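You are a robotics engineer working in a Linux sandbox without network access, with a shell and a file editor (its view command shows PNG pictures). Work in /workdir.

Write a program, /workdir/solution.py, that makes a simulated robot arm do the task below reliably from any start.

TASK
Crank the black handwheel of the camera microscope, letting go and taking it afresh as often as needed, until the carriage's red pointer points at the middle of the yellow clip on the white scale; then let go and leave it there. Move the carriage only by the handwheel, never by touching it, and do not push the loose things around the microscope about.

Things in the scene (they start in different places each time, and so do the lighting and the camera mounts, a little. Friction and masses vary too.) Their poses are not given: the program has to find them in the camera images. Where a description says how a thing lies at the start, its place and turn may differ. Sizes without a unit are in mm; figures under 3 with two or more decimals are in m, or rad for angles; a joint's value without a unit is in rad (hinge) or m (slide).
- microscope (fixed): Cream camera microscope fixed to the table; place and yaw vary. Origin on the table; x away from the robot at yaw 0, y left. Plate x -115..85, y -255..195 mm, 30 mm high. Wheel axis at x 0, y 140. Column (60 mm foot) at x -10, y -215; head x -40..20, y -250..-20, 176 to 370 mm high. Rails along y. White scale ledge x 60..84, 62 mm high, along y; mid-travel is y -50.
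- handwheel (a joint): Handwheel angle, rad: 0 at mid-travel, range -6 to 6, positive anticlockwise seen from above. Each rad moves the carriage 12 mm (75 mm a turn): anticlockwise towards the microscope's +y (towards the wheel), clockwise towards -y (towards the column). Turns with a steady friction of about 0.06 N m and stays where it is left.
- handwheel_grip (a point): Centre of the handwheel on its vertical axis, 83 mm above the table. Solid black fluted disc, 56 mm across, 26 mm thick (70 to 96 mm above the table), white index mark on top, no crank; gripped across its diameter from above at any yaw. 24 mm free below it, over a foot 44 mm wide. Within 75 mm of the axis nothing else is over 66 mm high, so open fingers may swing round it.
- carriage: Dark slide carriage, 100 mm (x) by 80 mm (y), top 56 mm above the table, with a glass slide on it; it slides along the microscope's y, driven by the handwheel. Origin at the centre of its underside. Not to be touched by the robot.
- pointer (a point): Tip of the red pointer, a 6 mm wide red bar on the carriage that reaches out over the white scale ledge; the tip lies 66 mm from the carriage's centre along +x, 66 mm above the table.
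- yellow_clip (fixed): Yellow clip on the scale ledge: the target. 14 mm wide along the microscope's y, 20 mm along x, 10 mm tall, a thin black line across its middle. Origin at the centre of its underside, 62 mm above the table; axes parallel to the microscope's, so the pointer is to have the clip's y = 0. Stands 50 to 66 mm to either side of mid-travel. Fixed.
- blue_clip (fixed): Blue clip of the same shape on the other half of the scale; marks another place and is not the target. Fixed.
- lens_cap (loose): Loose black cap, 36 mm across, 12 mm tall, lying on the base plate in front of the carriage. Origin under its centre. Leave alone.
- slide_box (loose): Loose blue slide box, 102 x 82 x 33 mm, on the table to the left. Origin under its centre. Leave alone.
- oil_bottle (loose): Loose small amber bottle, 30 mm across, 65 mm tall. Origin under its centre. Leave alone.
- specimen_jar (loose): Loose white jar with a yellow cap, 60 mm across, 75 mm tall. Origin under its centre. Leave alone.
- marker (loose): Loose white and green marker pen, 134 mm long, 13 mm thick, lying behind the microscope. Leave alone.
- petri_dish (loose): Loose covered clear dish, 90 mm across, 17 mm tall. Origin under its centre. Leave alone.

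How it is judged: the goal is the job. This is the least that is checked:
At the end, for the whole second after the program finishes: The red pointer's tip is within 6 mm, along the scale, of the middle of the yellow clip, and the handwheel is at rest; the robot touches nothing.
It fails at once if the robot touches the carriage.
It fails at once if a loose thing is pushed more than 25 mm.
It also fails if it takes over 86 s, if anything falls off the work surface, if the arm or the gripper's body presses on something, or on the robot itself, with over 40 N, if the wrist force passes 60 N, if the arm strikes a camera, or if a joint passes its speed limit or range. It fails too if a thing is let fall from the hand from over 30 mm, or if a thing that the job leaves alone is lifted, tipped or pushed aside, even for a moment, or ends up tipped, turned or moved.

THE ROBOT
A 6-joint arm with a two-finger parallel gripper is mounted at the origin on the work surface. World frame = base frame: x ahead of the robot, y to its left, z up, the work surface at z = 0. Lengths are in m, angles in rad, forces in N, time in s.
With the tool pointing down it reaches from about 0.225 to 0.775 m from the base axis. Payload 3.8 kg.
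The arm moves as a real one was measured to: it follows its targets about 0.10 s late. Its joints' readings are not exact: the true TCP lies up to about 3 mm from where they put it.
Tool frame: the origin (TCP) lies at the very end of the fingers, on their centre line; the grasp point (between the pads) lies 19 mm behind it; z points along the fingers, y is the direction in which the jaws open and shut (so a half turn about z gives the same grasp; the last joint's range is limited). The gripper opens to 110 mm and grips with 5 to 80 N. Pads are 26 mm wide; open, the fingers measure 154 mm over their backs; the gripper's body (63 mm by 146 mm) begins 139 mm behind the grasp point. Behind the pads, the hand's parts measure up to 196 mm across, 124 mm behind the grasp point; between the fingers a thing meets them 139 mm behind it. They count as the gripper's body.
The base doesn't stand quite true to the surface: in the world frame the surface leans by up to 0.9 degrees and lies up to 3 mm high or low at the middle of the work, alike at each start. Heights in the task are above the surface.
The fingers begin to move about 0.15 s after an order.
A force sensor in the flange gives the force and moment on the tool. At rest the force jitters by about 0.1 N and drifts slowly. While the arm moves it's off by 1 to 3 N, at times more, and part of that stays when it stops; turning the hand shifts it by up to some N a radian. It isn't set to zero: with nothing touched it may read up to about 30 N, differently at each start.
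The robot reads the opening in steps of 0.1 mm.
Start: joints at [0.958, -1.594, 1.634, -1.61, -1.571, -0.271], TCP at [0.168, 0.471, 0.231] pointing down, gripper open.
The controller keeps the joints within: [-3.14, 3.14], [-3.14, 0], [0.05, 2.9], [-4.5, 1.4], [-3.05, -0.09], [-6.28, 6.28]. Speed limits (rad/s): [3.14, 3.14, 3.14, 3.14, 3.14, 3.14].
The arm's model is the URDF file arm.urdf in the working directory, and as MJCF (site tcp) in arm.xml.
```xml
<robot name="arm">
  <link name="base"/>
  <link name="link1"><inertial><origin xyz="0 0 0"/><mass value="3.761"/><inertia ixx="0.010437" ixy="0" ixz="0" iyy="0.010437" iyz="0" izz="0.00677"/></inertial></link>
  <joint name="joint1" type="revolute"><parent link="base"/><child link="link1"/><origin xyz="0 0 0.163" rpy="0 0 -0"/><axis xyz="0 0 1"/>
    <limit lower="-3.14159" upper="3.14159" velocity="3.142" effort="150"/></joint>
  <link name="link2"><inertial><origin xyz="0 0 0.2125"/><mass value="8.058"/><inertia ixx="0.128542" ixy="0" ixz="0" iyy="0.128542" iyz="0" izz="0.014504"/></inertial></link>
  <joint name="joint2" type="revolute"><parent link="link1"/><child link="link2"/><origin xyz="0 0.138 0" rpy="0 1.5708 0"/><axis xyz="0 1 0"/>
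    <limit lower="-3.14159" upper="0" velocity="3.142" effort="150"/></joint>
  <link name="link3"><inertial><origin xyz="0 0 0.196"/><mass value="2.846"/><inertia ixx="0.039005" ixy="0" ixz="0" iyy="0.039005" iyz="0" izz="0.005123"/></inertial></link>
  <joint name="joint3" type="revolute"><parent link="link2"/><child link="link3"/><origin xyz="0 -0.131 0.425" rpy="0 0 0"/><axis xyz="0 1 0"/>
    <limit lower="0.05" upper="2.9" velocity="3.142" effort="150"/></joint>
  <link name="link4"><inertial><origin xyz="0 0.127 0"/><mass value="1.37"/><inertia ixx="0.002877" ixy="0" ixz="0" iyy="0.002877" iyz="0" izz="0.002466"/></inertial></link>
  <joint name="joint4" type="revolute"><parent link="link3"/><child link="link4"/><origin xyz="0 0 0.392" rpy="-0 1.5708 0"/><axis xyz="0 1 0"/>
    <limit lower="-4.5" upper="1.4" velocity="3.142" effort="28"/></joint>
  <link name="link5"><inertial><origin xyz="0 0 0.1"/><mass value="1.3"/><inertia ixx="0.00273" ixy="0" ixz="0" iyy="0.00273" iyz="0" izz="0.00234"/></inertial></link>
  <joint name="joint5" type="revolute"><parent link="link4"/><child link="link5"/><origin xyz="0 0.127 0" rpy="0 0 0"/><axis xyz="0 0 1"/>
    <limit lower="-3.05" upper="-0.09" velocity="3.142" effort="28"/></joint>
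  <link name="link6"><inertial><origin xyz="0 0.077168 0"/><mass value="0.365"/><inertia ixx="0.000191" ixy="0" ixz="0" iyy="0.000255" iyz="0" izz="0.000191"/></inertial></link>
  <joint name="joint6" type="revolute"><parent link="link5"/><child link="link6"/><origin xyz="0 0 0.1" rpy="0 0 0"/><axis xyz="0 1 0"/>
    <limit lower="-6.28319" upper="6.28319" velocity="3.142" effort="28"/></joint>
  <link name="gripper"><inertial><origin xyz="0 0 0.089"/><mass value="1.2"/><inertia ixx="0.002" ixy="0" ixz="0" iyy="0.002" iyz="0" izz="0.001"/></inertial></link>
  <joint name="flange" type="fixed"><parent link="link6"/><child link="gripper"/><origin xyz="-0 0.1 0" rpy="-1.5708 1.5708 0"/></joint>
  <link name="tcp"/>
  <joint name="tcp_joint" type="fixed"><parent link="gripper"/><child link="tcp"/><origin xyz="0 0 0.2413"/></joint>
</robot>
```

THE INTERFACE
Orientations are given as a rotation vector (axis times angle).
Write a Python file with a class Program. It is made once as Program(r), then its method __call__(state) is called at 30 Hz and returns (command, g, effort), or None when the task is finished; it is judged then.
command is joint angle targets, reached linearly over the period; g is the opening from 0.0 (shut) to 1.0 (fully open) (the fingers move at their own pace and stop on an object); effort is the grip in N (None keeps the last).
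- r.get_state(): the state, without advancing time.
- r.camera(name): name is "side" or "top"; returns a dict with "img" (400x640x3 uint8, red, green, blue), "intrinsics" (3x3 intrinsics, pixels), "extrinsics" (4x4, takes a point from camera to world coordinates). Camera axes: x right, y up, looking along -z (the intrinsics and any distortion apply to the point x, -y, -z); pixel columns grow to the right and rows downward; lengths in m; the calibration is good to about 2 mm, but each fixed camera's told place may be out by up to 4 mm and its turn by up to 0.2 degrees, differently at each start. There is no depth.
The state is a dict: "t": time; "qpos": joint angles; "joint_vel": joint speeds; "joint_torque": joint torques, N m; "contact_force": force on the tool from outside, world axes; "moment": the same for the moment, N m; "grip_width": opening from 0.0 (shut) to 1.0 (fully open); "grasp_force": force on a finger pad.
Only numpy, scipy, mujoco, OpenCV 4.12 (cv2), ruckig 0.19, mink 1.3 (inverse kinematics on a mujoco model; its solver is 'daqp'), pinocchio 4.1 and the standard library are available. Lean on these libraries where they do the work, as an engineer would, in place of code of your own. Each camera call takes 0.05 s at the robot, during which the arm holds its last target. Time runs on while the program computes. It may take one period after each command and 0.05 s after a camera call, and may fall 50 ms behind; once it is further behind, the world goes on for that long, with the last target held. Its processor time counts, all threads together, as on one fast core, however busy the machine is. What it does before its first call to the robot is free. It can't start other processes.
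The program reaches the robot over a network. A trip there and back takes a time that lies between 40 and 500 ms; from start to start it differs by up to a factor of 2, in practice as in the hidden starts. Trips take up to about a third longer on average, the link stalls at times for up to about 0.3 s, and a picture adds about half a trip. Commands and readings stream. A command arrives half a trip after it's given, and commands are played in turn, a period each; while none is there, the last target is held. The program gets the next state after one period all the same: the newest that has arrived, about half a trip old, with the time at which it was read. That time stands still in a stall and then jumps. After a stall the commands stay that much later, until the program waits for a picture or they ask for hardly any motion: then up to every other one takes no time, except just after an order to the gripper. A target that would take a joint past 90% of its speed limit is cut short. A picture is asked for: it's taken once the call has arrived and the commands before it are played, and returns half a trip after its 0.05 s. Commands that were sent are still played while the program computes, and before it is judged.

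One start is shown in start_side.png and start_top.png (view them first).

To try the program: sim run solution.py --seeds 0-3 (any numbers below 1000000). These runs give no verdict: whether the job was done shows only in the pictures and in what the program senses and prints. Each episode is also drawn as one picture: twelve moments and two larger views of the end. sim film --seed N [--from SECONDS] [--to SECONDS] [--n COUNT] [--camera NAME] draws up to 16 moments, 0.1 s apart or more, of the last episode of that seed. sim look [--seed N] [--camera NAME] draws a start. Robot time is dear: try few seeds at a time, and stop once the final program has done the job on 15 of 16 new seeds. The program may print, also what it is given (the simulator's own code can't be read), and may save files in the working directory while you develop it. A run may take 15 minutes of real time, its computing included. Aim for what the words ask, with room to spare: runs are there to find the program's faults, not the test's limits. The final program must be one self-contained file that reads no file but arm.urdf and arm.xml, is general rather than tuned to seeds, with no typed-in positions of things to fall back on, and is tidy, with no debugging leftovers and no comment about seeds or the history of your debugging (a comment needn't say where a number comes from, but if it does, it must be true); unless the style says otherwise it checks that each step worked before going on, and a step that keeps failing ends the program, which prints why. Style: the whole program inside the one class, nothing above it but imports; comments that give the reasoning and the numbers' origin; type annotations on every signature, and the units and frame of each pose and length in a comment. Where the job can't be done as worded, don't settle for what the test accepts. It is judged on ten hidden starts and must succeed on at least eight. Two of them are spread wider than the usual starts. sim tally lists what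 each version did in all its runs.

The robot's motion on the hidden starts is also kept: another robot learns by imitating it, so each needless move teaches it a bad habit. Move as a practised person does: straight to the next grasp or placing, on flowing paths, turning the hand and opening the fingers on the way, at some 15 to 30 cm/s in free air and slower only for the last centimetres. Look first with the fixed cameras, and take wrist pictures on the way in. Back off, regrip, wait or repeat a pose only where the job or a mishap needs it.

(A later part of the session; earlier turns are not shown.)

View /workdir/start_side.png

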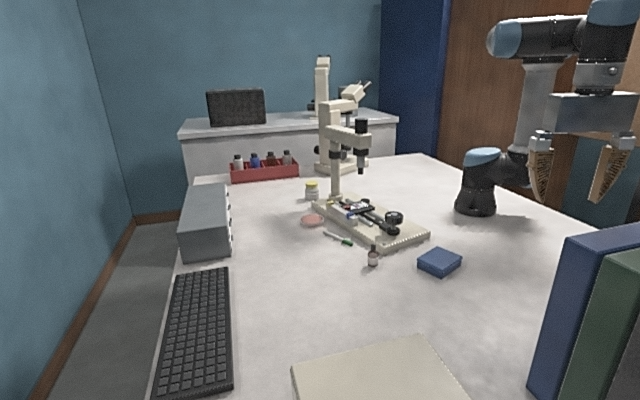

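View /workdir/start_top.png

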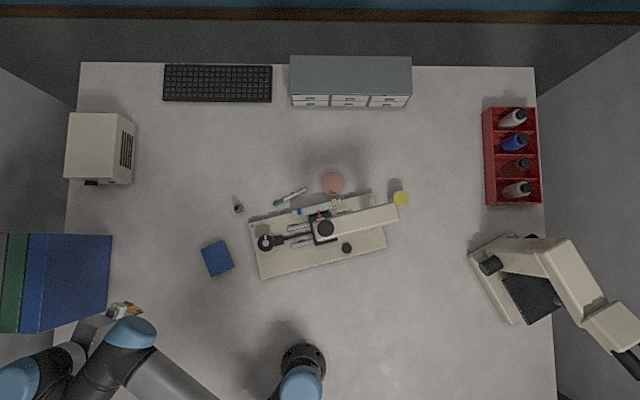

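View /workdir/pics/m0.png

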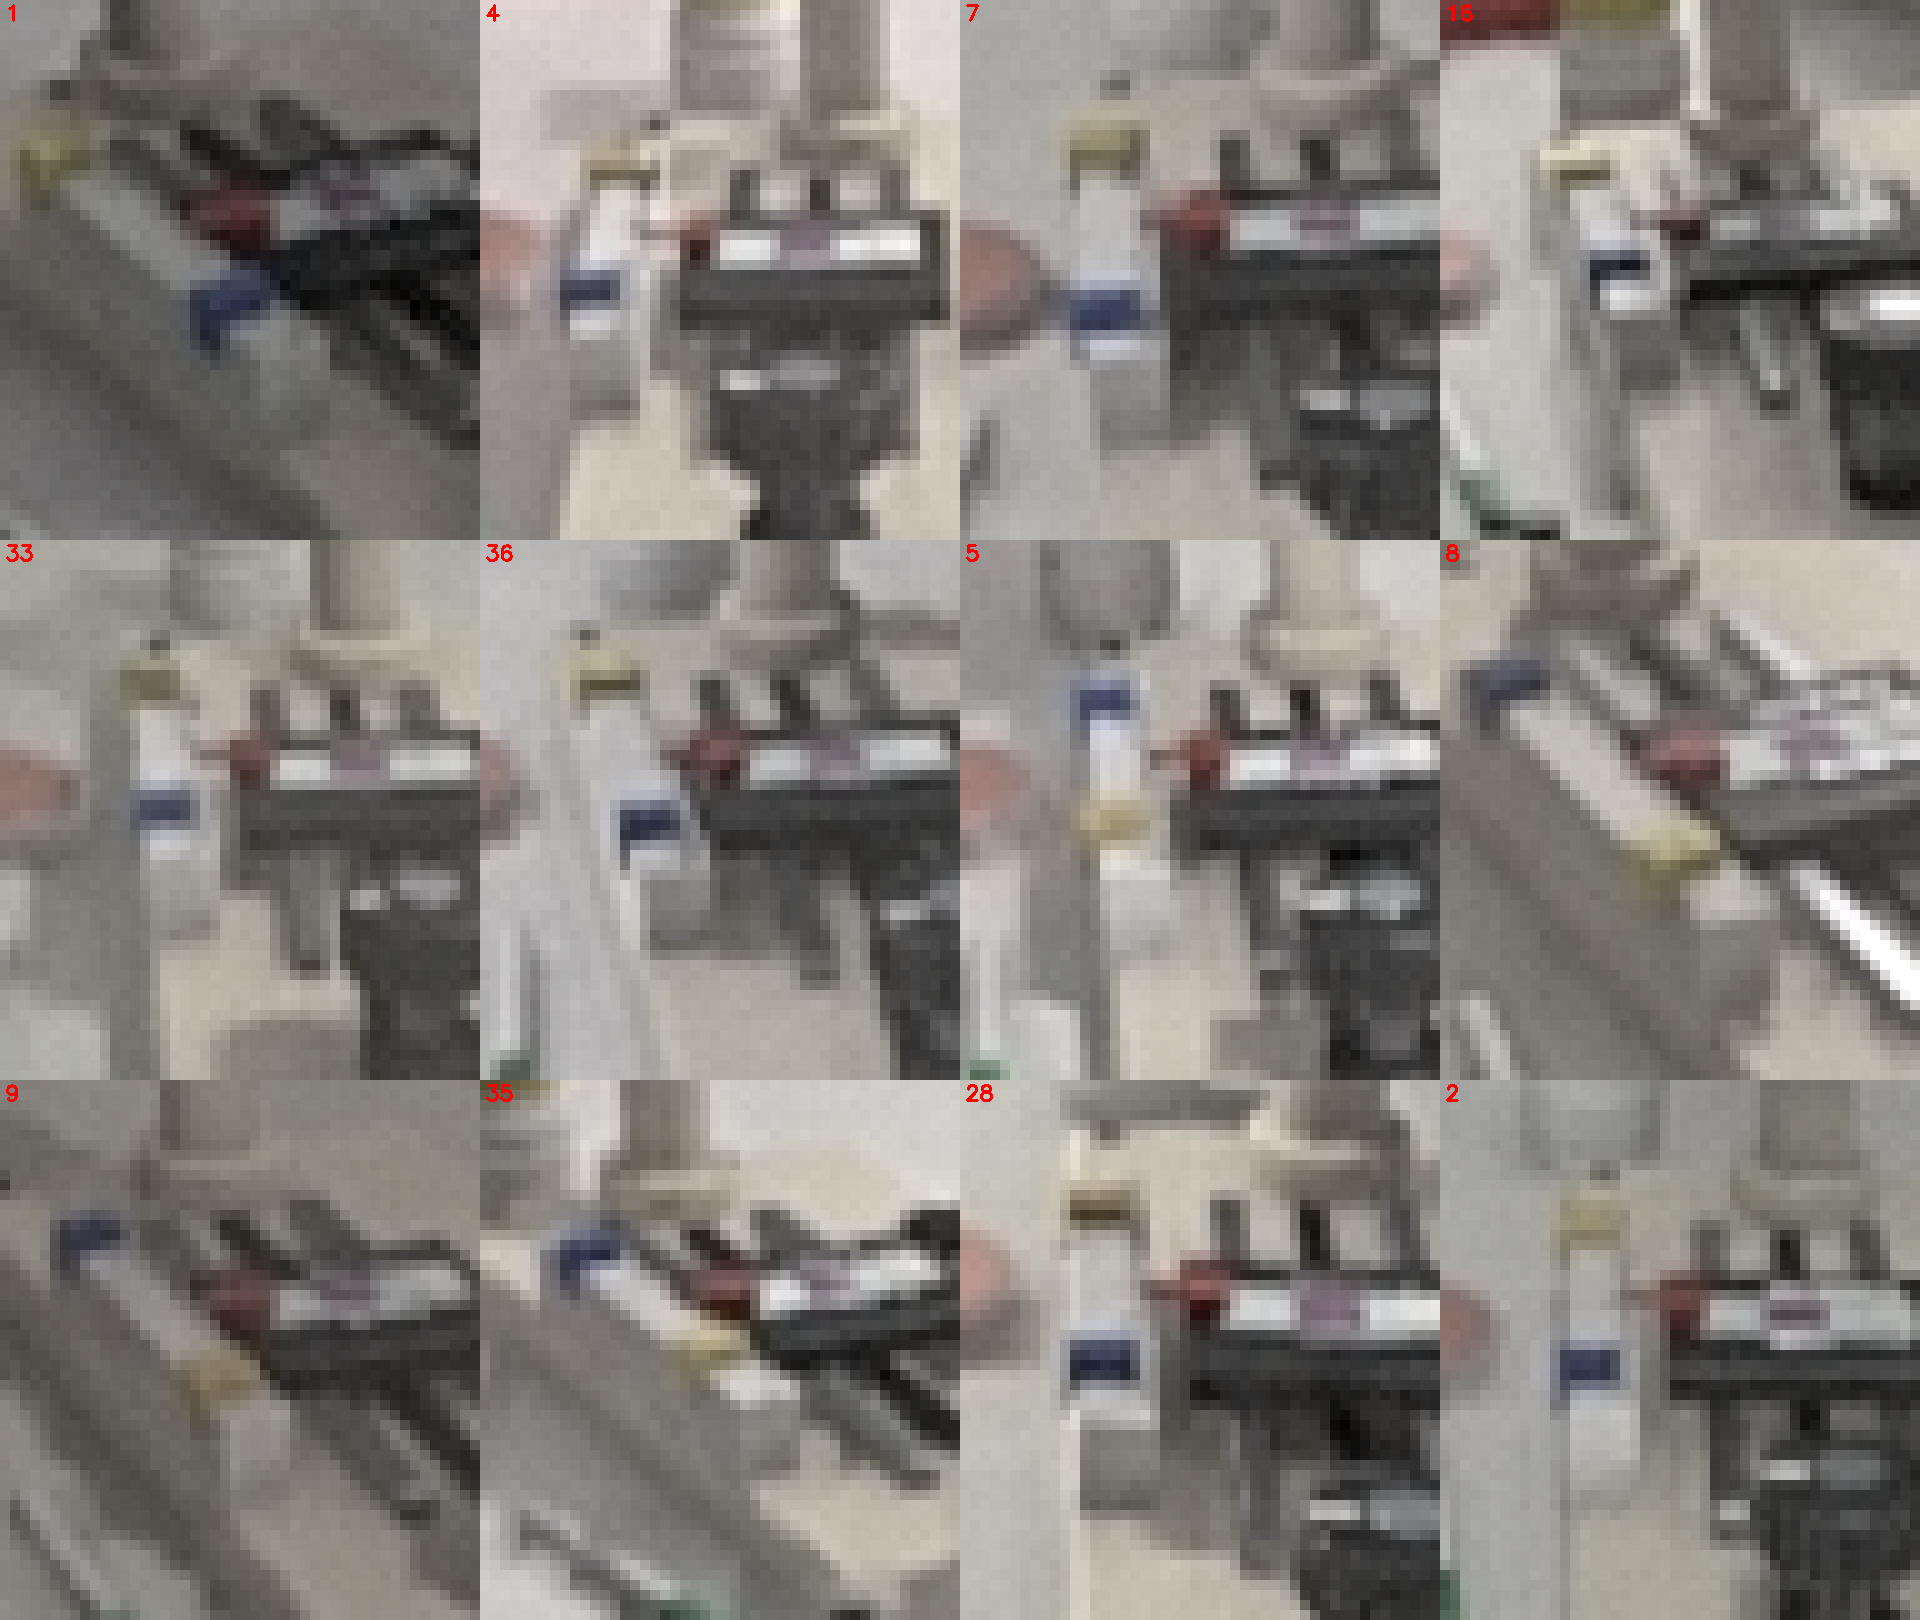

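```bash
cd /workdir; sed -i '/print(st)/d;/print({k/d;s/; print(n,.*//' dev/grab.py; sim run dev/grab.py --seeds 4,7,14,16,20,24,28,35 --film | grep -v peaks; cat > dev/name.py <<'E'
import pickle,glob,cv2,numpy as np,os
L={s:cv2.imread(f'data/look_top_{s}.png')[...,::-1].astype(float) for s in range(40)}
for f in glob.glob('data/g*.pkl'):
    d=pickle.load(open(f,'rb')); e={s:np.abs(L[s]-d['top'][0]['img']).mean() for s in L}; s=min(e,key=e.get); print(s,e[s]); os.rename(f,f'data/s{s}.pkl')
E
python dev/name.py; ls pics
```

```text
seed 4: ran (2.87 s)
seed 7: ran (2.49 s)
seed 14: ran (2.35 s)
seed 16: ran (3.09 s)
seed 20: ran (2.45 s)
seed 24: ran (2.83 s)
seed 28: ran (2.31 s)
seed 35: ran (2.78 s)
8 run
28 3.70040625
20 3.6226197916666667
24 3.6068294270833334
7 3.40617578125
35 3.513725260416667
4 3.4705859375
14 3.6656067708333335
0 3.3320026041666666
1 3.5564986979166666
16 3.5147395833333333
look_1.png
look_2.png
m0.png
m1.png
z.png
```

```bash
cd /workdir; cat > dev/coarse.py <<'E'
import pickle,cv2,numpy as np,time
SEEDS=[0,1,4,7,14,16,20,24,28,35]
def load(s):
    d=pickle.load(open(f'/workdir/data/s{s}.pkl','rb'))
    return {n:dict(d[n][0],img=np.mean([c['img'] for c in d[n]],0).astype('f4')) for n in('top','side')}
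def proj(c,P):
    E=c['extrinsics'];p=((P-E[:3,3])@E[:3,:3])*[1,-1,-1];p=p@c['intrinsics'].T;return p[...,:2]/p[...,2:]
def rect(c,pose,z,xs,ys):
    X,Y=np.meshgrid(xs,ys,indexing='ij');co,si=np.cos(pose[2]),np.sin(pose[2])
    P=np.stack([pose[0]+co*X-si*Y,pose[1]+si*X+co*Y,0*X+z],-1)
    return cv2.remap(c['img'],proj(c,P).astype('f4'),None,cv2.INTER_CUBIC)
def coarse(c):
    xs=np.arange(.2,.8,.002);ys=np.arange(-.4,.5,.002)
    g=np.log(rect(c,(0,0,0),.096,xs,ys).mean(2).clip(0)+10).astype('f4')
    r=np.hypot(*np.mgrid[-20:21,-20:21])*2
    T=np.where(r<10,.8,np.where(r<28,0,1)).astype('f4')
    m=cv2.matchTemplate(g,T,cv2.TM_CCOEFF_NORMED);i,j=np.unravel_index(m.argmax(),m.shape)
    w=np.array([xs[i+20],ys[j+20]]);b=m.max();m[max(i-10,0):i+10,max(j-10,0):j+10]=0
    a=np.arange(-1.2,1.2,.01)[:,None];d=np.arange(.06,.14,.004)
    P=np.stack([w[0]+np.sin(a)*d,w[1]-np.cos(a)*d,0*a*d+.04],-1)
    yaw=a[cv2.remap(c['img'],proj(c,P).astype('f4'),None,1).mean((1,2)).argmin(),0]
    return np.array([w[0]+.14*np.sin(yaw),w[1]-.14*np.cos(yaw),yaw]),b,m.max()
if __name__=='__main__':
    t=[]
    for s in SEEDS:
        c=load(s);p,b,b2=coarse(c['top']);print(s,p,b,b2)
        if s in(7,14,20,24):
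            a=(rect(c['top'],p,.056,np.arange(.11,-.13,-.0005),np.arange(.21,-.27,-.0005))[...,::-1]*1.4).clip(0,255).astype('u1').copy()
            for y in range(-250,201,50):cv2.putText(a,'|'+str(y),((210-y)*2-2,12),0,.4,(0,0,255))
            for x in range(-100,101,25):cv2.putText(a,'-'+str(x),(0,(110-x)*2+4),0,.4,(0,0,255))
            t.append(a)
    cv2.imwrite('pics/z.png',np.vstack([np.hstack(t[:2]),np.hstack(t[2:])]))
    t=[]
    for s in (35,14,28):
        c=load(s);p,_,_=coarse(c['top']);u,v=proj(c['side'],np.array([p[0],p[1],.1])).astype(int)
        t.append(cv2.resize(c['side']['img'][v-100:v+70,u-55:u+45,::-1],None,fx=6.5,fy=6.5,interpolation=cv2.INTER_CUBIC))
    cv2.imwrite('pics/m0.png',np.hstack(t))
E
python dev/coarse.py
```

View /workdir/pics/z.png

View /workdir/pics/m0.png

```text
0 [ 0.57472335 -0.22910477  0.58      ] 0.7344792 0.5839031
1 [ 0.55819406 -0.03164232 -1.        ] 0.8371075 0.6152117
4 [ 0.55060218 -0.24025261 -1.11      ] 0.8237854 0.5933031
7 [ 0.54909492 -0.05062124 -1.17      ] 0.72842556 0.5939845
14 [ 0.45131181 -0.35998565 -0.34      ] 0.70482445 0.6878815
16 [ 0.50074327 -0.36617066 -0.71      ] 0.76340747 0.63843876
20 [ 0.42720019  0.034028   -0.02      ] 0.67080563 0.65779996
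24 [ 0.39537384 -0.34252583 -0.37      ] 0.734244 0.568977
28 [ 0.52062616 -0.00852583  0.37      ] 0.65570015 0.65413177
35 [ 0.51951453 -0.24873009 -1.2       ] 0.8067488 0.70004267
[ WARN:0@0.342] global loadsave.cpp:1063 imwrite_ Unsupported depth image for selected encoder is fallbacked to CV_8U.
```

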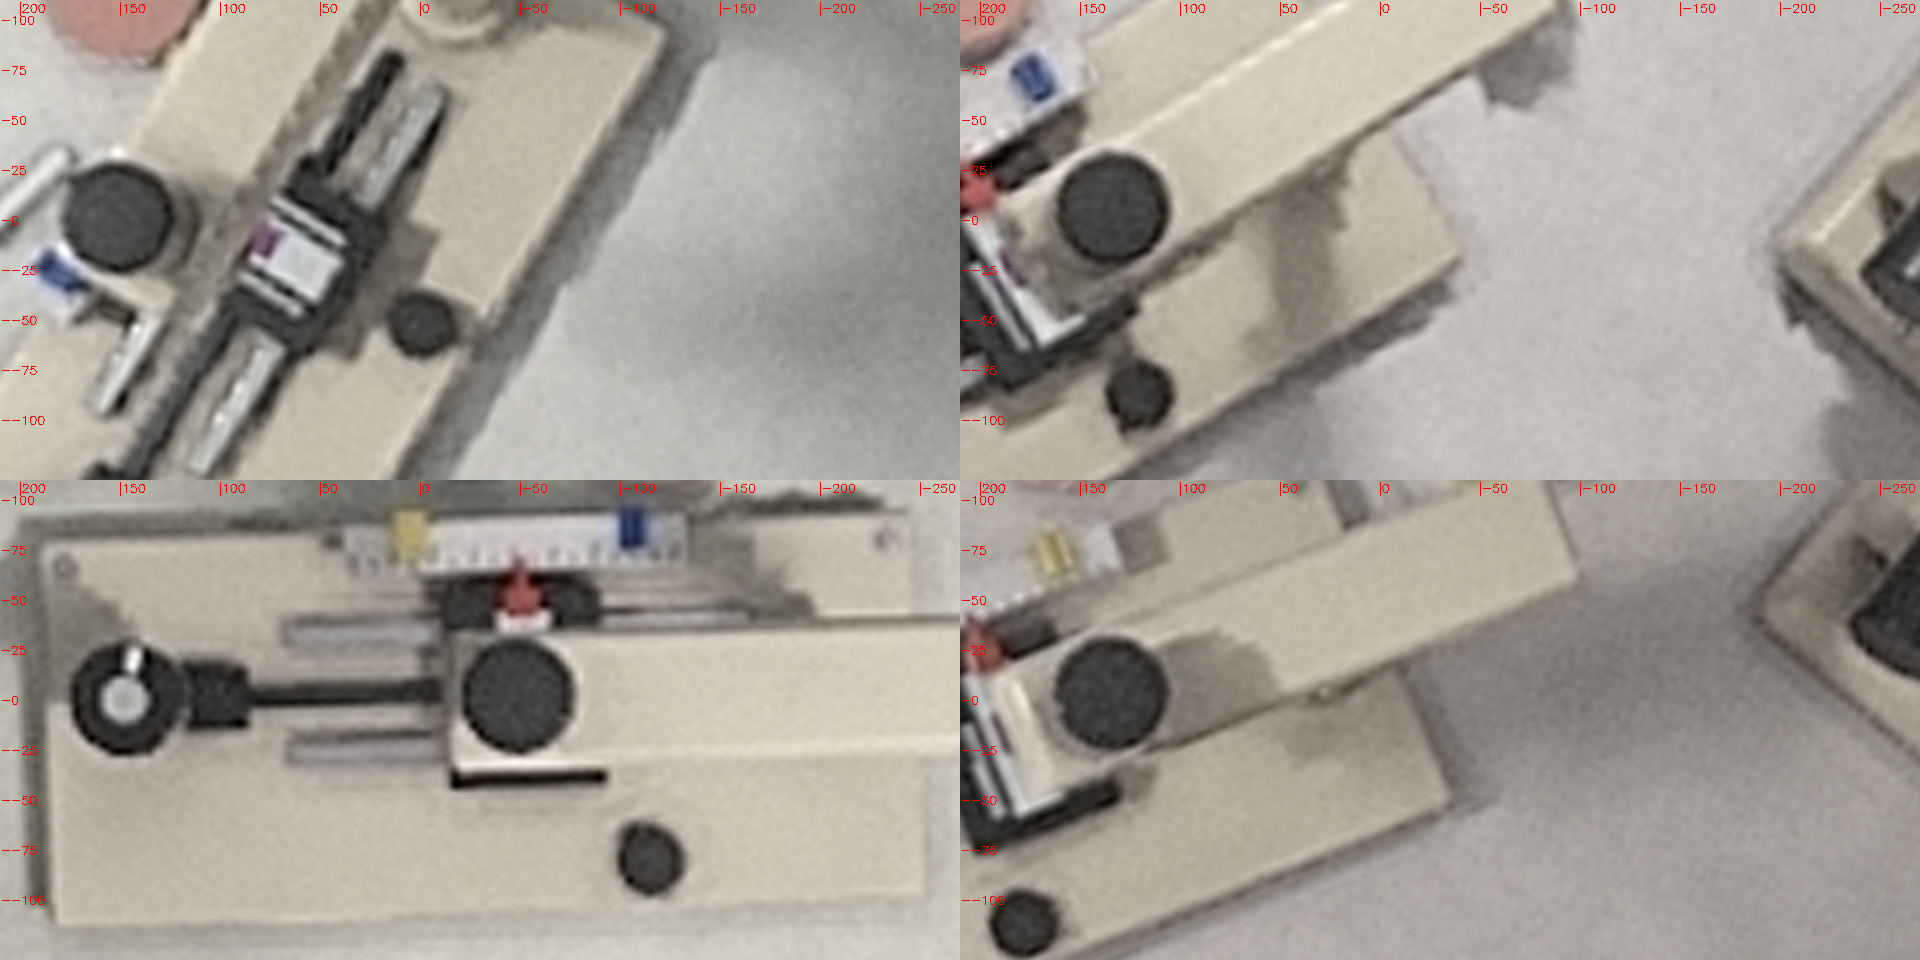

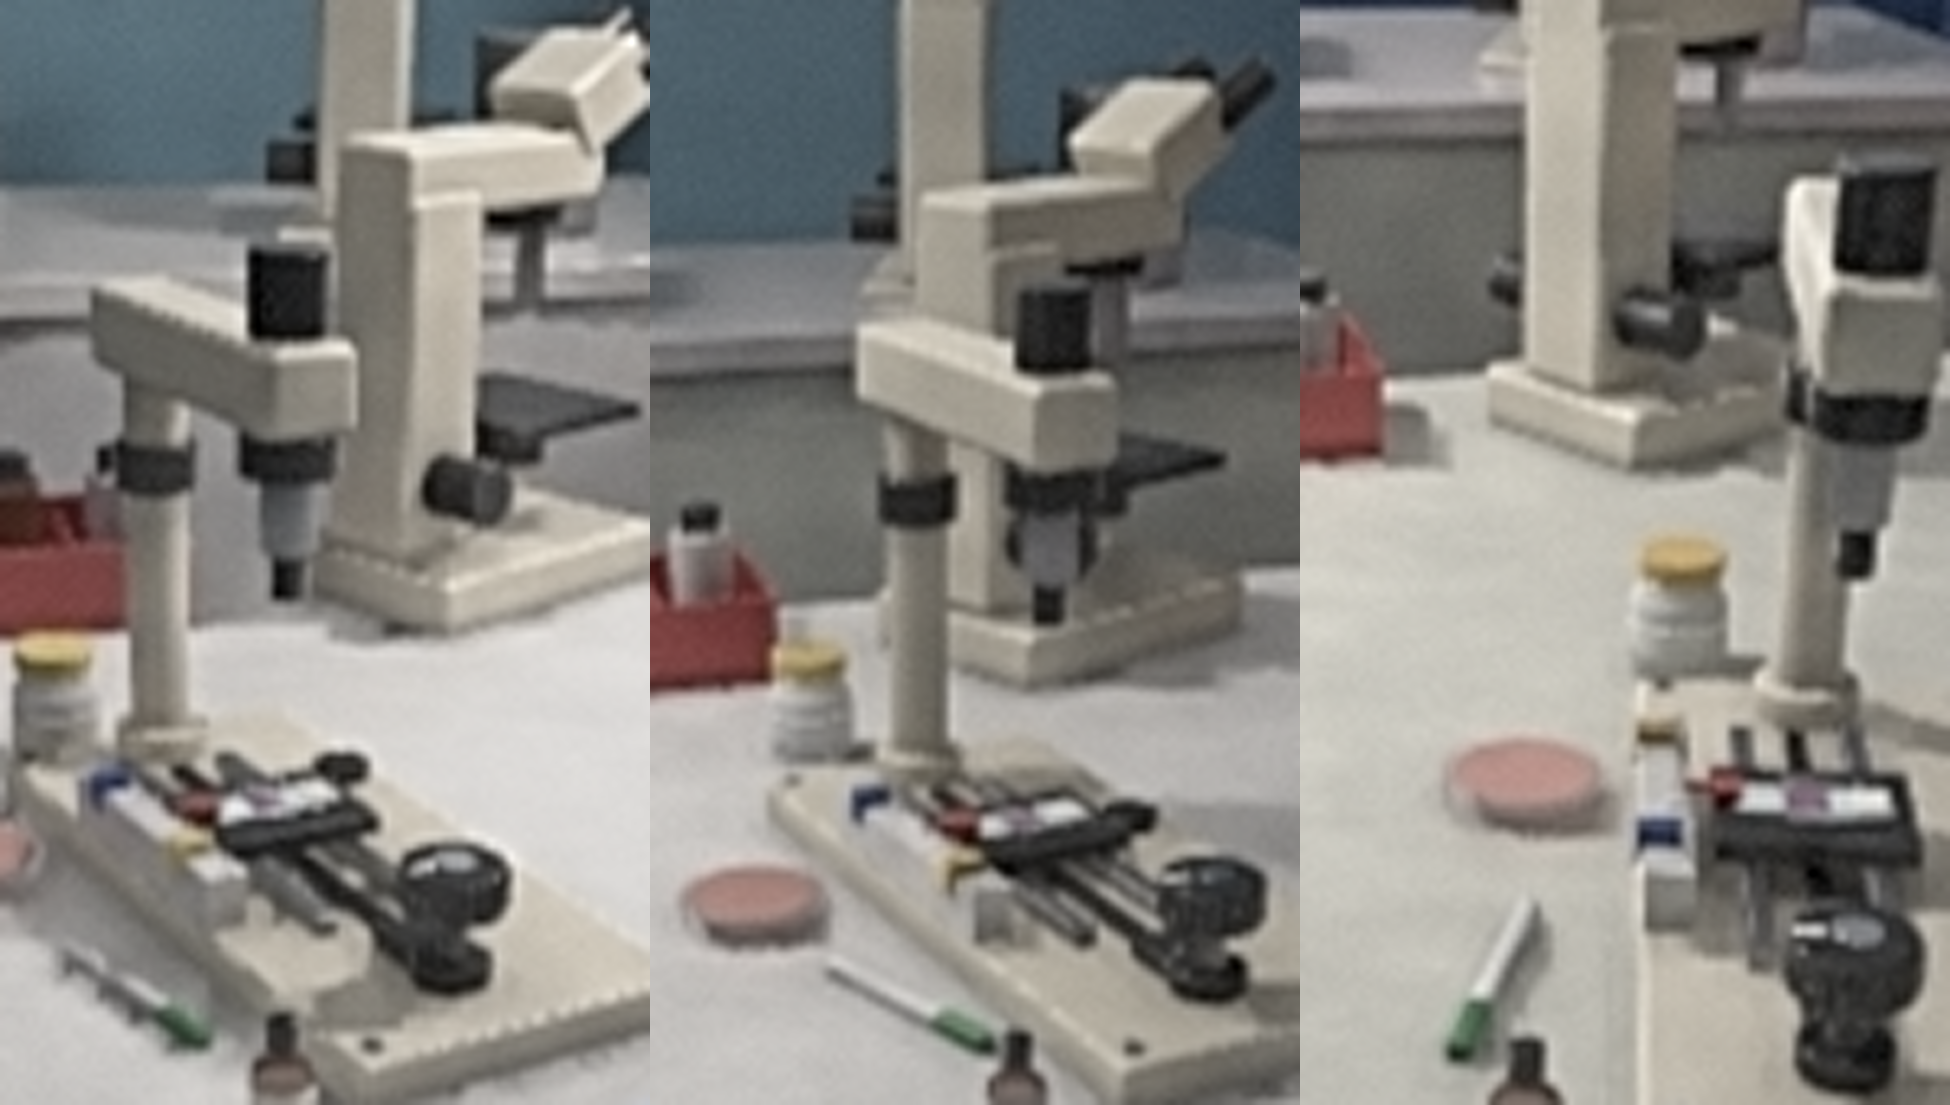

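```bash
cd /workdir; cat > dev/model.py <<'E'
import cv2,numpy as np,time,pickle
from coarse import load,proj,rect,SEEDS
cv2.setNumThreads(1)
# name: (round, rides, x0,x1,y0,y1,z0,z1)
PARTS={
'plate':[0,'',-115,85,-255,195,0,30],
'cfoot':[1,'',-40,20,-245,-185,30,42],
'column':[1,'',-29,9,-234,-196,42,275],
'rail1':[0,'',-36,-24,-165,65,30,38],
'screw':[0,'',-5,5,-165,90,33,43],
'rail2':[0,'',24,36,-165,65,30,38],
'carriage':[0,'c',-50,50,-40,40,40,56],
'slide':[0,'c',-38,38,-13,13,56,58],
'stain':[0,'c',-2,14,-7,7,58,58],
'block':[0,'c',40,56,-10,10,56,66],
'ledge':[0,'',60,84,-135,35,30,62],
'bar':[0,'c',50,66,-3,3,64,68],
'ytab':[0,'y',84,88,-7,7,50,62],
'yclip':[0,'y',68,88,-7,7,62,70],
'btab':[0,'b',84,88,-7,7,50,62],
'bclip':[0,'b',68,88,-7,7,62,70],
'gear':[0,'',-16,16,88,122,30,50],
'foot':[1,'',-22,22,118,162,30,46],
'shaft':[1,'',-11,11,129,151,46,70],
'wheel':[1,'',-28,28,112,168,70,96],
'hub':[1,'',-10,10,130,150,96,98],
'index':[0,'w',12,27,-2.5,2.5,96,97],
'beam':[0,'',-35,15,-245,-22,275,320],
'camera':[1,'',-30,10,-70,-30,320,370]}
# p: x y z(mm) yaw tx ty carriage yellow blue  top du dv, side du dv
STEP=np.array([1.5,1.5,1.5,.008,.01,.01,2,2,2,.5,.5,.5,.5])
PSF=dict(a=.6,b=1.2,k=.7,c=1.1)
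HP=3.
A=np.linspace(0,2*np.pi,20,endpoint=False);CIRC=.5+.5*np.c_[np.cos(A),np.sin(A)];SQ=np.array([[0,0],[1,0],[1,1],[0,1.]])
def frame(p):
    return cv2.Rodrigues(np.array([p[4],p[5],0.]))[0]@cv2.Rodrigues(np.array([0,0,p[3]]))[0]
def pix(v,p,P):
    return proj(v,(P@frame(p).T+p[:3])/1000)+p[v['sh']]
def labels(v,p):
    S=v['S'];u0,v0,w,h=v['roi'];L=np.zeros((h*S,w*S),'u1')
    Ps=[]
    for rd,ride,x0,x1,y0,y1,z0,z1 in PARTS.values():
        xy=(CIRC if rd else SQ)*[x1-x0,y1-y0]+[x0,y0]
        if ride=='w':
            a=(p[6]+50)/12;xy=xy@np.array([[np.cos(a),np.sin(a)],[-np.sin(a),np.cos(a)]])+[0,140]
        elif ride: xy=xy+[0,p[6+'cyb'.index(ride)]]
        P=np.empty((2,len(xy),3));P[...,:2]=xy;P[0,:,2]=z0;P[1,:,2]=z1;Ps.append(P.reshape(-1,3))
    U=np.rint(((pix(v,p,np.vstack(Ps))-[u0,v0]+.5)*S-.5)*16).astype('i4');k=0
    for i,P in enumerate(Ps):
        u=U[k:k+len(P)];k+=len(P)
        cv2.fillConvexPoly(L,cv2.convexHull(u),3*i+1,8,4)
        if len(P)==8 and v['side']: cv2.fillConvexPoly(L,u[[2,3,7,6]],3*i+2,8,4)
        cv2.fillConvexPoly(L,u[len(P)//2:],3*i+3,8,4)
    return L
G=lambda a,s:cv2.GaussianBlur(a,(0,0),s)
def hp(a):return a-G(a,HP)
def fl(a):
    a=G(a,PSF['a']);return a+PSF['k']*(a-G(a,PSF['b']))
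def fc(a):return G(a,PSF['c'])
NL=3*len(PARTS)+1
def cover(v,p):
    L=labels(v,p);w,h=v['roi'][2:]
    return (np.bincount((v['idx']+L).ravel(),minlength=w*h*NL).reshape(h,w,NL)/v['S']**2).astype('f4')
def view(c,n,p,S=8):
    v=dict(c,side=n=='side',sh=slice(11,13) if n=='side' else slice(9,11),S=S)
    u=pix(v,p,np.array([[x,y,z] for x in(-120,95) for y in(-200,200) for z in(20,100.)]))
    a=np.floor(u.min(0)).astype(int)-1;b=np.ceil(u.max(0)).astype(int)+2;w,h=b-a;v['roi']=(*a,w,h)
    v['ycc']=cv2.cvtColor(c['img'][a[1]:b[1],a[0]:b[0]],cv2.COLOR_RGB2YCrCb);v['obs']=hp(v['ycc'])
    v['idx']=np.kron(np.arange(w*h).reshape(h,w)*NL,np.ones((S,S),int));v['w']=np.ones((h,w,3),'f4')/SIG
    return v
SIG=np.array([6,2,2],'f4')
def colours(v,p):
    C=cover(v,p);N=C.shape[0]*C.shape[1];Cf=C.reshape(N,-1);m=(Cf.T@v['ycc'].reshape(N,3)+.01*v['ycc'].mean((0,1)))/(Cf.sum(0)[:,None]+.01)
    Al=hp(fl(C)).reshape(N,-1);Ac=hp(fc(C)).reshape(N,-1);col=np.zeros((NL,3),'f4')
    for k,B in enumerate((Al,Ac,Ac)):
        w=v['w'][...,k].ravel();B=B*w[:,None];lam=1/30**2
        col[:,k]=np.linalg.solve(B.T@B+lam*np.eye(NL),B.T@(w*v['obs'][...,k].ravel())+lam*m[:,k])
    v['col']=col;r=v['obs']-hp(shade(v,C@col));v['w']=(1/SIG/np.sqrt(1+G(((r/SIG)**2),.8)/2)).astype('f4')
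def shade(v,a):return np.dstack([fl(a[...,0]),fc(a[...,1:])])
def synth(v,p):
    lut=np.zeros((256,1,3),'u1');lut[:NL,0]=np.clip(v['col']+[0,128,128]+.5,0,255)
    L=labels(v,p);a=cv2.resize(cv2.LUT(cv2.merge([L]*3),lut),tuple(v['roi'][2:]),interpolation=cv2.INTER_AREA).astype('f4')-np.float32([0,128,128])
    return shade(v,a)
def res(v,p):return ((v['obs']-hp(synth(v,p)))*v['w']).ravel()
PR=np.array([1e3,1e3,3,10,.01,.01,30,10,10,1,1,1,1])/3
def jac(v,p):
    return np.array([(res(v,p-d)-res(v,p+d))/2/d.sum() for d in np.diag(STEP)]).T.astype(float)
def fit(vs,p,n=6):
    for it in range(n):
        p0=p.copy();p0[[2,4,5,9,10,11,12]]=0
        H=np.diag(1/PR**2);g=(p0-p)/PR**2
        for v in vs:
            colours(v,p);J=jac(v,p);H+=J.T@J;g+=J.T@res(v,p)
        p=p+np.linalg.solve(H,g)
    return p
def coarse(c):
    st=.003;xs=np.arange(.1,.9,st);ys=np.arange(-.5,.6,st)
    g=np.log(rect(c,(0,0,0),.096,xs,ys).mean(2).clip(0)+10).astype('f4');best=[]
    X,Y=np.mgrid[-40:41,-40:41]*3.;r=np.hypot(X,Y)
    for yaw in np.arange(-1,1.01,.1):
        x=np.cos(yaw)*X+np.sin(yaw)*Y;y=-np.sin(yaw)*X+np.cos(yaw)*Y
    r=np.hypot(*np.mgrid[-15:16,-15:16])*3
    f=lambda m:cv2.filter2D(g,-1,(m/m.sum()).astype('f4'))
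    ring=f((r>14)&(r<25));m=np.minimum(f(r<7),f((r>33)&(r<44)))-ring
    i,j=np.unravel_index(m.argmax(),m.shape);w=np.array([xs[i],ys[j]]);b=m.max();m[max(i-10,0):i+10,max(j-10,0):j+10]=0
    a=np.arange(-1.2,1.2,.005)[:,None];d=np.arange(.06,.12,.004)
    P=np.stack([w[0]+np.sin(a)*d,w[1]-np.cos(a)*d,0*a*d+.04],-1)
    yaw=a[cv2.remap(G(c['img'],1.5),proj(c,P).astype('f4'),None,1).mean((1,2)).argmin(),0]
    return np.array([w[0]+.14*np.sin(yaw),w[1]-.14*np.cos(yaw),yaw]),b,m.max()
def show(items,name):
    rows=[]
    for vs,p in items:
        r=[]
        for v in vs:
            s=synth(v,p);s=s+G(v['ycc']-s,HP);u=(pix(v,p,np.array([30,-10,50.]))-v['roi'][:2])
            for a in(v['ycc'],s):
                a=cv2.getRectSubPix(cv2.cvtColor(a,cv2.COLOR_YCrCb2BGR),(56,40) if v['side'] else (112,80),tuple(np.round(u)+.5))
                r.append(cv2.resize((a*1.3).clip(0,255).astype('u1'),(448,320),interpolation=cv2.INTER_NEAREST))
        rows.append(np.hstack(r))
    cv2.imwrite(name,np.vstack(rows))
if __name__=='__main__':
    np.set_printoptions(precision=3,suppress=True,linewidth=200);out={};items=[]
    for s in SEEDS:
        c=load(s);q,b,b2=coarse(c['top']);p=np.zeros(13);p[:2]=q[:2]*1000;p[3]=q[2];p[6]=-50
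        p[7:9]=(8,-108) if s in(14,20,35) else (-108,8)
        vs=[view(c[n],n,p,S) for n,S in(('top',4),('side',8))];t=time.time();p=fit(vs,p,12);print(s,round(b,2),round(b2,2),p,round(time.time()-t,1));out[s]=p;items.append((vs,p))
    pickle.dump(out,open('data/p.pkl','wb'));show(items[::2],'pics/z.png')
E
export OMP_NUM_THREADS=1 OPENBLAS_NUM_THREADS=1; python dev/model.py
```

View /workdir/pics/z.png

```text
0 0.83 0.38 [ 498.757  -46.488   -8.34    -0.292    0.007    0.002  -46.7   -101.551   14.762    0.284    0.842    1.897   -1.991] 1.5
1 0.82 0.39 [ 608.137   74.01    -3.023    0.268    0.002    0.001  -49.174 -111.09     7.3     -0.924    1.948    0.211   -0.394] 1.9
4 0.79 0.33 [ 629.362 -102.121   -1.522   -0.256   -0.001    0.005  -46.862 -105.847    7.377   -0.261    0.761   -0.06     0.511] 1.4
7 0.77 0.72 [ 888.488   -1.161    0.701   -0.037   -0.004    0.001  -43.869 -113.305   -4.064    0.258   -0.414    0.296    0.516] 1.5
14 0.84 0.37 [ 474.8   -137.666   -8.243    0.216    0.001    0.019  -53.363    7.669 -107.239   -1.62     0.011   -0.772   -1.16 ] 1.5
16 0.86 0.38 [ 562.088 -164.462   -3.521   -0.092    0.001    0.007  -46.674 -102.814    0.234   -0.04     1.031   -0.492    0.254] 1.2
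20 0.87 0.49 [ 427.479   35.8     -3.847    0.01     0.004    0.016  -52.059    1.691 -108.674    0.34    -0.975   -1.887   -0.974] 1.6
24 0.81 0.35 [ 445.435 -114.948   -5.173    0.001    0.006    0.014  -51.954 -105.084    9.221   -0.455    0.741   -1.07    -1.834] 1.4
28 0.66 0.36 [ 482.905  126.742   -7.088   -0.275    0.005    0.01   -49.665 -102.682    5.206   -1.       0.932    0.975   -1.458] 1.8
35 0.56 0.25 [ 587.614 -112.402   -3.659    0.268   -0.002    0.005  -49.168    1.097 -101.699   -0.641    0.166    0.752    0.942] 1.7
```

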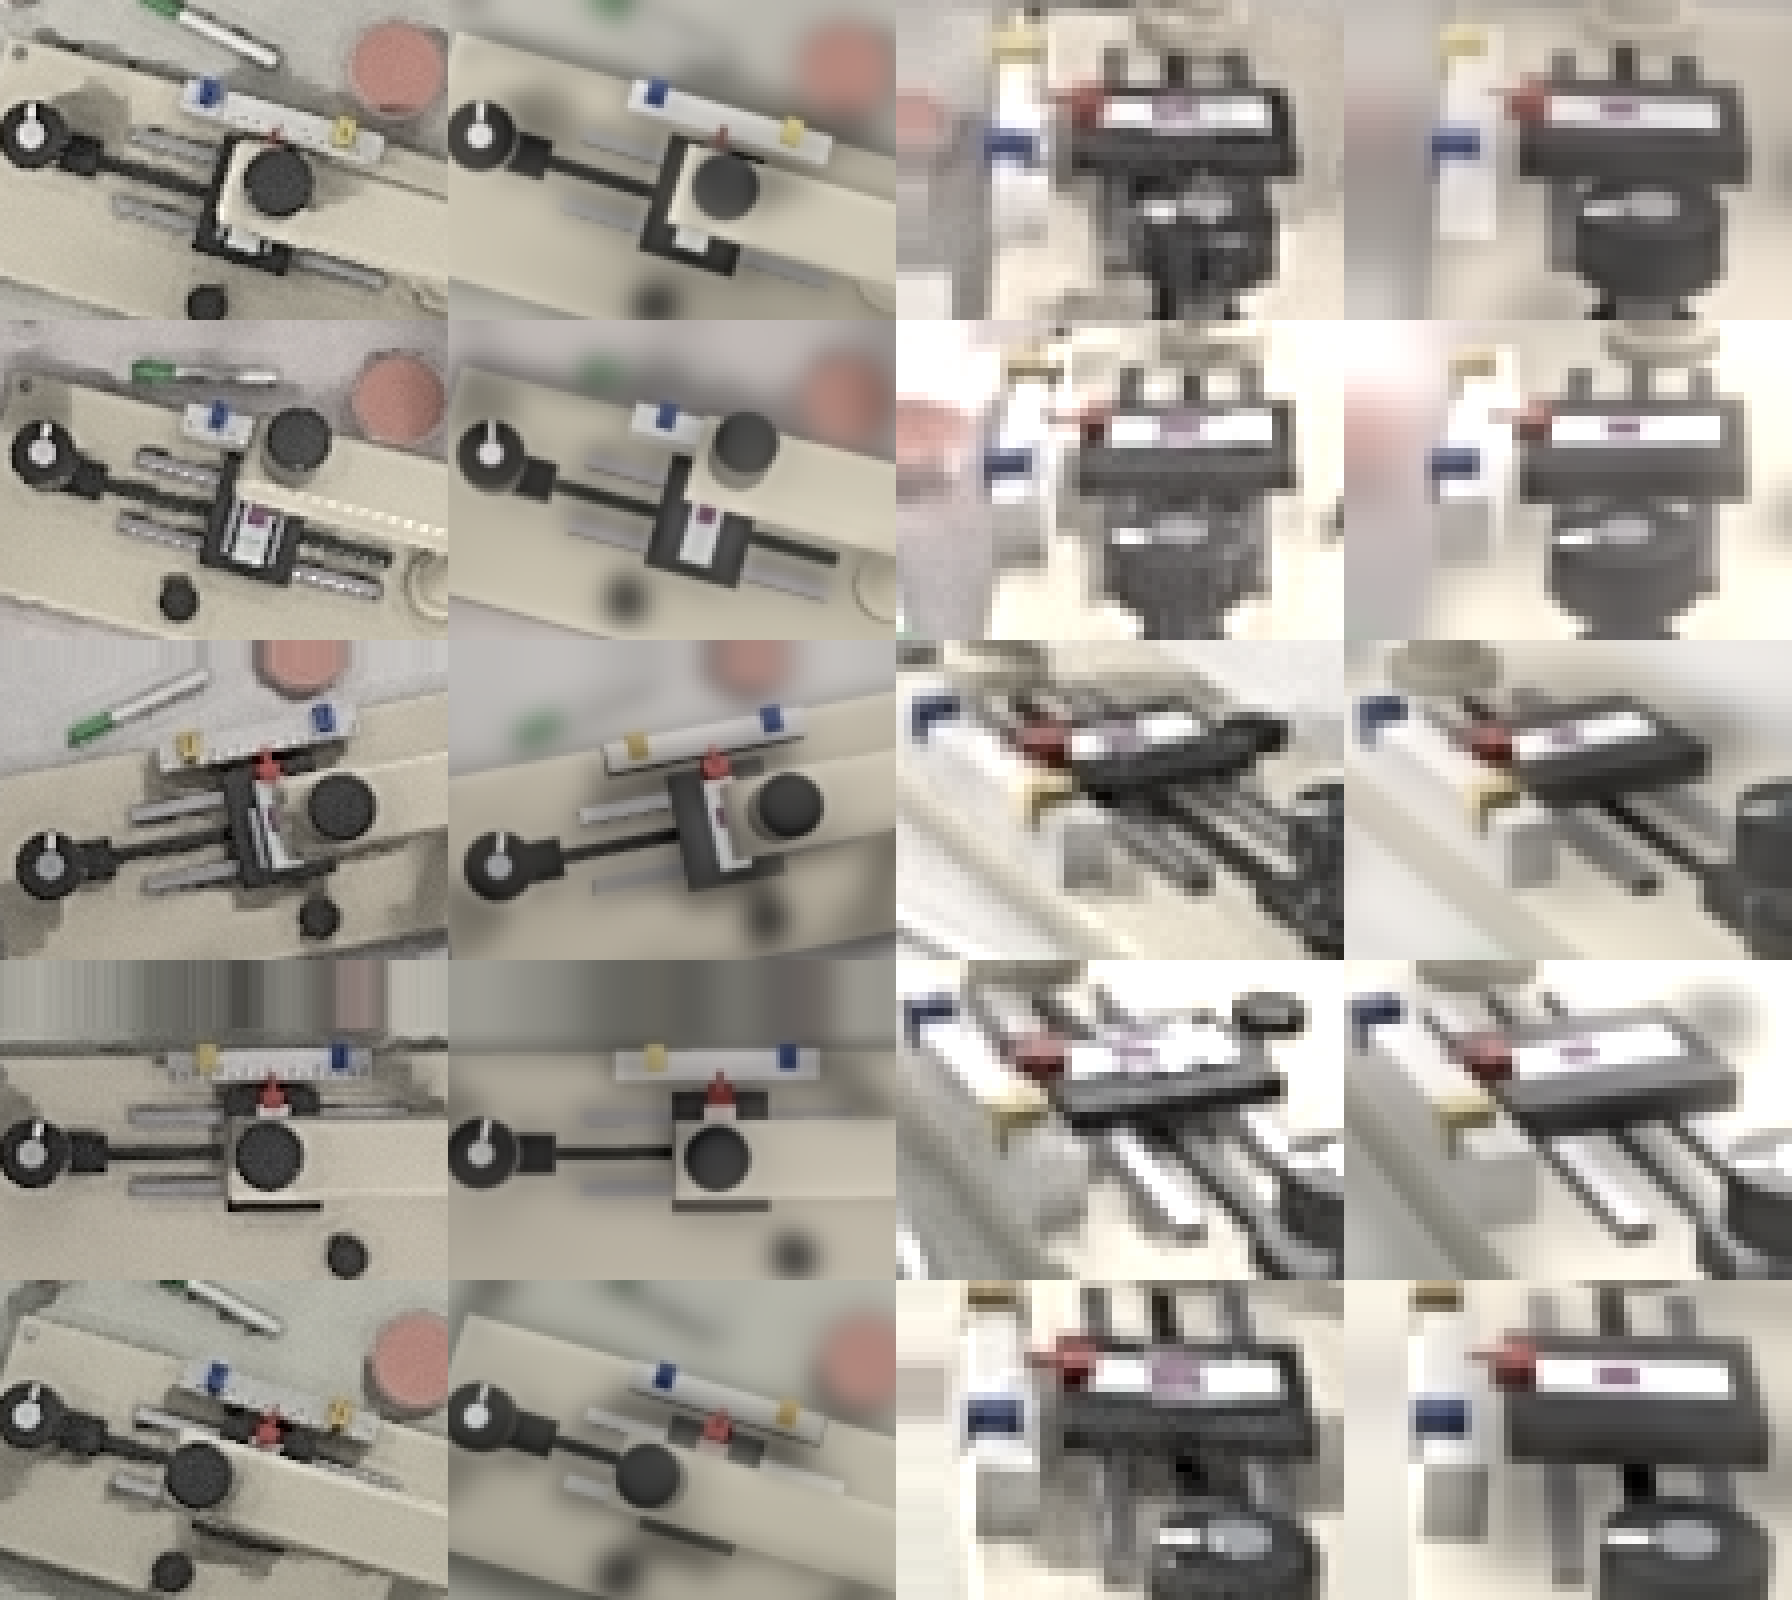

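```bash
cd /workdir; python - <<'E'
s=open('dev/model.py').read()
s=s.replace("'slide':","'spring1':[0,'c',-32,28,-21,-17,56,58],\n'slide':").replace("'block':","'spring2':[0,'c',-32,28,17,21,56,58],\n'block':")
s=s.replace("'btab':","'yline':[0,'y',68,84,-.5,.5,70,70],\n'btab':").replace("'gear':","'bline':[0,'b',68,84,-.5,.5,70,70],\n'gear':")
a=s.index('def coarse');b=s.index('def show')
s=s[:a]+'''def coarse(c):
    st=.003;xs=np.arange(.1,.9,st);ys=np.arange(-.5,.6,st)
    g=np.log(rect(c,(0,0,0),.096,xs,ys).mean(2).clip(0)+10).astype('f4');best=[]
    r=np.hypot(*np.mgrid[-15:16,-15:16])*3
    f=lambda m:cv2.filter2D(g,-1,(m/m.sum()).astype('f4'))
    ring=f((r>14)&(r<25));m=np.minimum(f(r<7),f((r>33)&(r<44)))-ring
    lg=np.log(G(c['img'].mean(2),1.2)+10)
    for k in range(8):
        i,j=np.unravel_index(m.argmax(),m.shape);w=np.array([xs[i],ys[j]]);b=m.max();m[max(i-10,0):i+10,max(j-10,0):j+10]=0
        a=np.arange(-3.14,3.14,.01)[:,None];d=np.arange(.06,.12,.004)
        def line(x):
            P=np.stack([w[0]+np.sin(a)*d+np.cos(a)*x,w[1]-np.cos(a)*d+np.sin(a)*x,0*a*d+.04],-1)
            return cv2.remap(lg,proj(c,P).astype('f4'),None,1).mean(1)
        sc=np.minimum(line(-.05),line(.05))-line(0);yaw=a[sc.argmax(),0]
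        best.append((min(b,sc.max()),np.array([w[0]+.14*np.sin(yaw),w[1]-.14*np.cos(yaw),yaw])))
    best.sort(key=lambda x:-x[0]);return best[0][1],best[0][0],best[1][0]
'''+s[b:]
open('dev/model.py','w').write(s)
E
cat > dev/geo.py <<'E'
import model as M,numpy as np,pickle
from model import *
from multiprocessing import Pool
np.set_printoptions(precision=3,suppress=True,linewidth=200)
I=dict(x0=2,x1=3,y0=4,y1=5,z0=6,z1=7)
V=['cfoot.z1 column.z0','rail1.x0 -rail2.x1','rail1.x1 -rail2.x0','rail1.y0 rail2.y0','rail1.y1 rail2.y1','rail1.z1 rail2.z1','screw.x1 -screw.x0','screw.y0','screw.z1','screw.z0','carriage.z0',
'spring1.x0 spring2.x0','spring1.x1 spring2.x1','spring1.y0 -spring2.y1','spring1.y1 -spring2.y0','spring1.z1 spring2.z1','slide.x0','slide.x1','slide.y1 -slide.y0','slide.z1 stain.z0 stain.z1','stain.x0','stain.x1','stain.y1 -stain.y0',
'block.x0','block.x1','block.y1 -block.y0','block.z1','bar.z0','bar.z1','bar.x1','ledge.y1 -ledge.y0','ytab.x0 btab.x0','ytab.x1 btab.x1 yclip.x1 bclip.x1','ytab.z0 btab.z0','yclip.x0 bclip.x0 yline.x0 bline.x0','yclip.z1 bclip.z1 yline.z0 yline.z1 bline.z0 bline.z1','yline.x1 bline.x1',
'gear.x1 -gear.x0','gear.y0','gear.z1','foot.z1 shaft.z0','shaft.x1 shaft.y1 -shaft.x0 -shaft.y0','hub.x1 hub.y1 -hub.x0 -hub.y0','hub.z1','index.x0','index.x1','index.y1 -index.y0','beam.x0','beam.x1','beam.y1','beam.z0','beam.z1 camera.z0','camera.x0','camera.x1','camera.y0','camera.y1','camera.z1',
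'wheel.x1 wheel.y1 -wheel.x0 -wheel.y0','a','b','k','c']
def bump(v,d):
    if v in PSF: PSF[v]+=d*.05;return
    for t in v.split():
        n,k=t.lstrip('-').split('.');PARTS[n][I[k]]+=-d if t[0]=='-' else d
def one(a):
    s,p=a;c=load(s);vs=[view(c[n],n,p,8) for n in('top','side')];p=fit(vs,p,3)
    n=13+len(V);H=np.zeros((n,n));g=np.zeros(n);H[:13,:13]=np.diag(1/PR**2);e=0
    for v in vs:
        J=[]
        for x in V:
            bump(x,-1);a=res(v,p);bump(x,2);b=res(v,p);bump(x,-1);J.append((a-b)/2)
        J=np.c_[jac(v,p),np.array(J).T];r=res(v,p);H+=J.T@J;g+=J.T@r;e+=r@r
    K=H[13:,:13]@np.linalg.inv(H[:13,:13])
    return p,H[13:,13:]-K@H[:13,13:],g[13:],e
P=pickle.load(open('data/p.pkl','rb'))
for it in range(14):
    with Pool(4) as pool:R=pool.map(one,list(P.items()))
    P=dict(zip(P,[r[0] for r in R]));d=np.linalg.solve(sum(r[1] for r in R)+5*np.eye(len(V)),sum(r[2] for r in R))
    for x,y in zip(V,d.clip(-1.5,1.5)):bump(x,float(y))
    print(it,sum(r[3] for r in R),abs(d).max())
for k,v in PARTS.items():print(k,np.round(v[2:],1))
print(PSF)
for s in P:print(s,P[s])
pickle.dump((PARTS,PSF,P),open('data/geo.pkl','wb'))
E
export OMP_NUM_THREADS=1 OPENBLAS_NUM_THREADS=1; python dev/model.py | cut -c1-60; time python dev/geo.py
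```

```text
0 0.83 0.38 [ 497.301  -47.657   -8.939   -0.292    0.005   
1 0.82 0.39 [ 607.972   75.197   -3.136    0.268    0.003   
4 0.79 0.33 [ 627.137 -101.624   -0.905   -0.256   -0.001   
7 0.77 0.65 [ 911.683  273.464    1.162    3.086   -0.016   
14 0.67 0.37 [ 476.607 -134.608   -8.751    0.216    0.004  
16 0.86 0.38 [ 561.692 -166.406   -2.612   -0.092   -0.001  
20 0.86 0.47 [ 428.771   36.626   -4.396    0.01     0.005  
24 0.81 0.35 [ 445.563 -113.242   -4.662    0.001    0.008  
28 0.66 0.31 [ 482.945  124.627   -8.194   -0.275    0.003  
35 0.56 0.25 [ 588.147 -112.203   -2.535    0.268   -0.002  
0 165510.28 4.61748940692855
1 162950.6 4.124849011603447
2 161671.39 3.5299884654349922
3 160501.11 3.004259661034767
4 159636.31 2.3510666023214717
5 159454.9 2.1511555875665653
6 159279.16 1.6674133818906143
7 159057.1 1.2791319589764631
8 158892.84 1.3361401284542977
9 158728.05 1.3375397062774153
10 158475.73 1.697308303209356
11 158603.28 1.4372281230932291
12 158515.17 1.3635882022776307
13 158385.69 0.6464176462127215
plate [-115   85 -255  195    0   30]
cfoot [ -40.    20.  -245.  -185.    30.    49.6]
column [ -29.     9.  -234.  -196.    49.6  275. ]
rail1 [ -35.7  -23.8 -166.2   66.7   30.    43.4]
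screw [  -6.     6.  -167.1   90.    32.2   48.3]
rail2 [  23.8   35.7 -166.2   66.7   30.    43.4]
carriage [-50.   50.  -40.   40.   43.8  56. ]
spring1 [-34.4  15.4 -22.1 -18.2  56.   60.2]
slide [-37.9  38.3 -12.9  12.9  56.   59.2]
stain [-5.8 14.6 -8.5  8.5 59.2 59.2]
spring2 [-34.4  15.4  18.2  22.1  56.   60.2]
block [36.5 51.8 -8.   8.  56.  66.9]
ledge [  60.    84.  -135.2   35.2   30.    62. ]
bar [50.  65.  -3.   3.  62.8 68.1]
ytab [83.8 87.7 -7.   7.  52.5 62. ]
yclip [65.7 87.7 -7.   7.  62.  71.2]
yline [65.7 78.3 -0.5  0.5 71.2 71.2]
btab [83.8 87.7 -7.   7.  52.5 62. ]
bclip [65.7 87.7 -7.   7.  62.  71.2]
bline [65.7 78.3 -0.5  0.5 71.2 71.2]
gear [-16.3  16.3  88.2 122.   30.   46.6]
foot [-22.  22. 118. 162.  30.  44.]
shaft [ -7.2   7.2 132.8 147.2  44.   70. ]
wheel [-27.3  27.3 112.7 167.3  70.   96. ]
hub [-11.   11.  129.  151.   96.   98.8]
index [13.2 25.4 -3.1  3.1 96.  97. ]
beam [ -35.3   14.1 -245.   -18.5  278.3  321.4]
camera [-30.2  11.8 -68.8 -26.6 321.4 372.9]
{'a': 0.7346275236305938, 'b': 1.0606930874429392, 'k': 1.273575663709206, 'c': 1.8571895958479636}
0 [ 499.031  -46.645   -7.601   -0.291    0.014    0.002  -46.784 -101.301   14.671    0.05     0.963    1.953   -1.405]
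1 [ 609.387   74.031   -0.985    0.268    0.011    0.004  -49.064 -112.528    7.042   -0.995    2.616    0.737    0.38 ]
4 [ 626.399  -97.054   -2.916   -0.256    0.011    0.009  -47.497 -106.701    7.249    0.927   -0.001   -1.122    0.029]
7 [ 913.915  272.784   -1.989    3.134   -0.014    0.007  -60.063 -117.578  -14.237    0.558    3.236   -0.244   -0.004]
14 [ 477.128 -134.021  -11.052    0.217    0.009    0.015  -53.707    7.861 -106.867   -0.685    0.61    -0.52    -1.955]
16 [ 563.819 -167.218   -6.662   -0.092    0.005    0.005  -47.436 -104.339    0.006   -0.985    1.454    0.088   -0.017]
20 [ 433.769   33.551   -3.904    0.015    0.009    0.01   -52.445    0.982 -109.506   -0.542    0.745   -0.062   -0.588]
24 [ 446.58  -116.007   -8.489    0.002    0.013    0.012  -52.266 -107.499    8.603   -1.143    1.023   -0.675   -2.425]
28 [ 485.843  129.843   -6.404   -0.272    0.013    0.012  -49.061 -102.871    5.414   -0.08     1.79     1.525   -1.583]
35 [ 590.39  -111.479   -3.444    0.269    0.006    0.004  -49.245    1.398 -100.969   -0.479    1.02     1.509    1.146]

real	0m51.639s
user	2m52.713s
sys	0m3.763s
```

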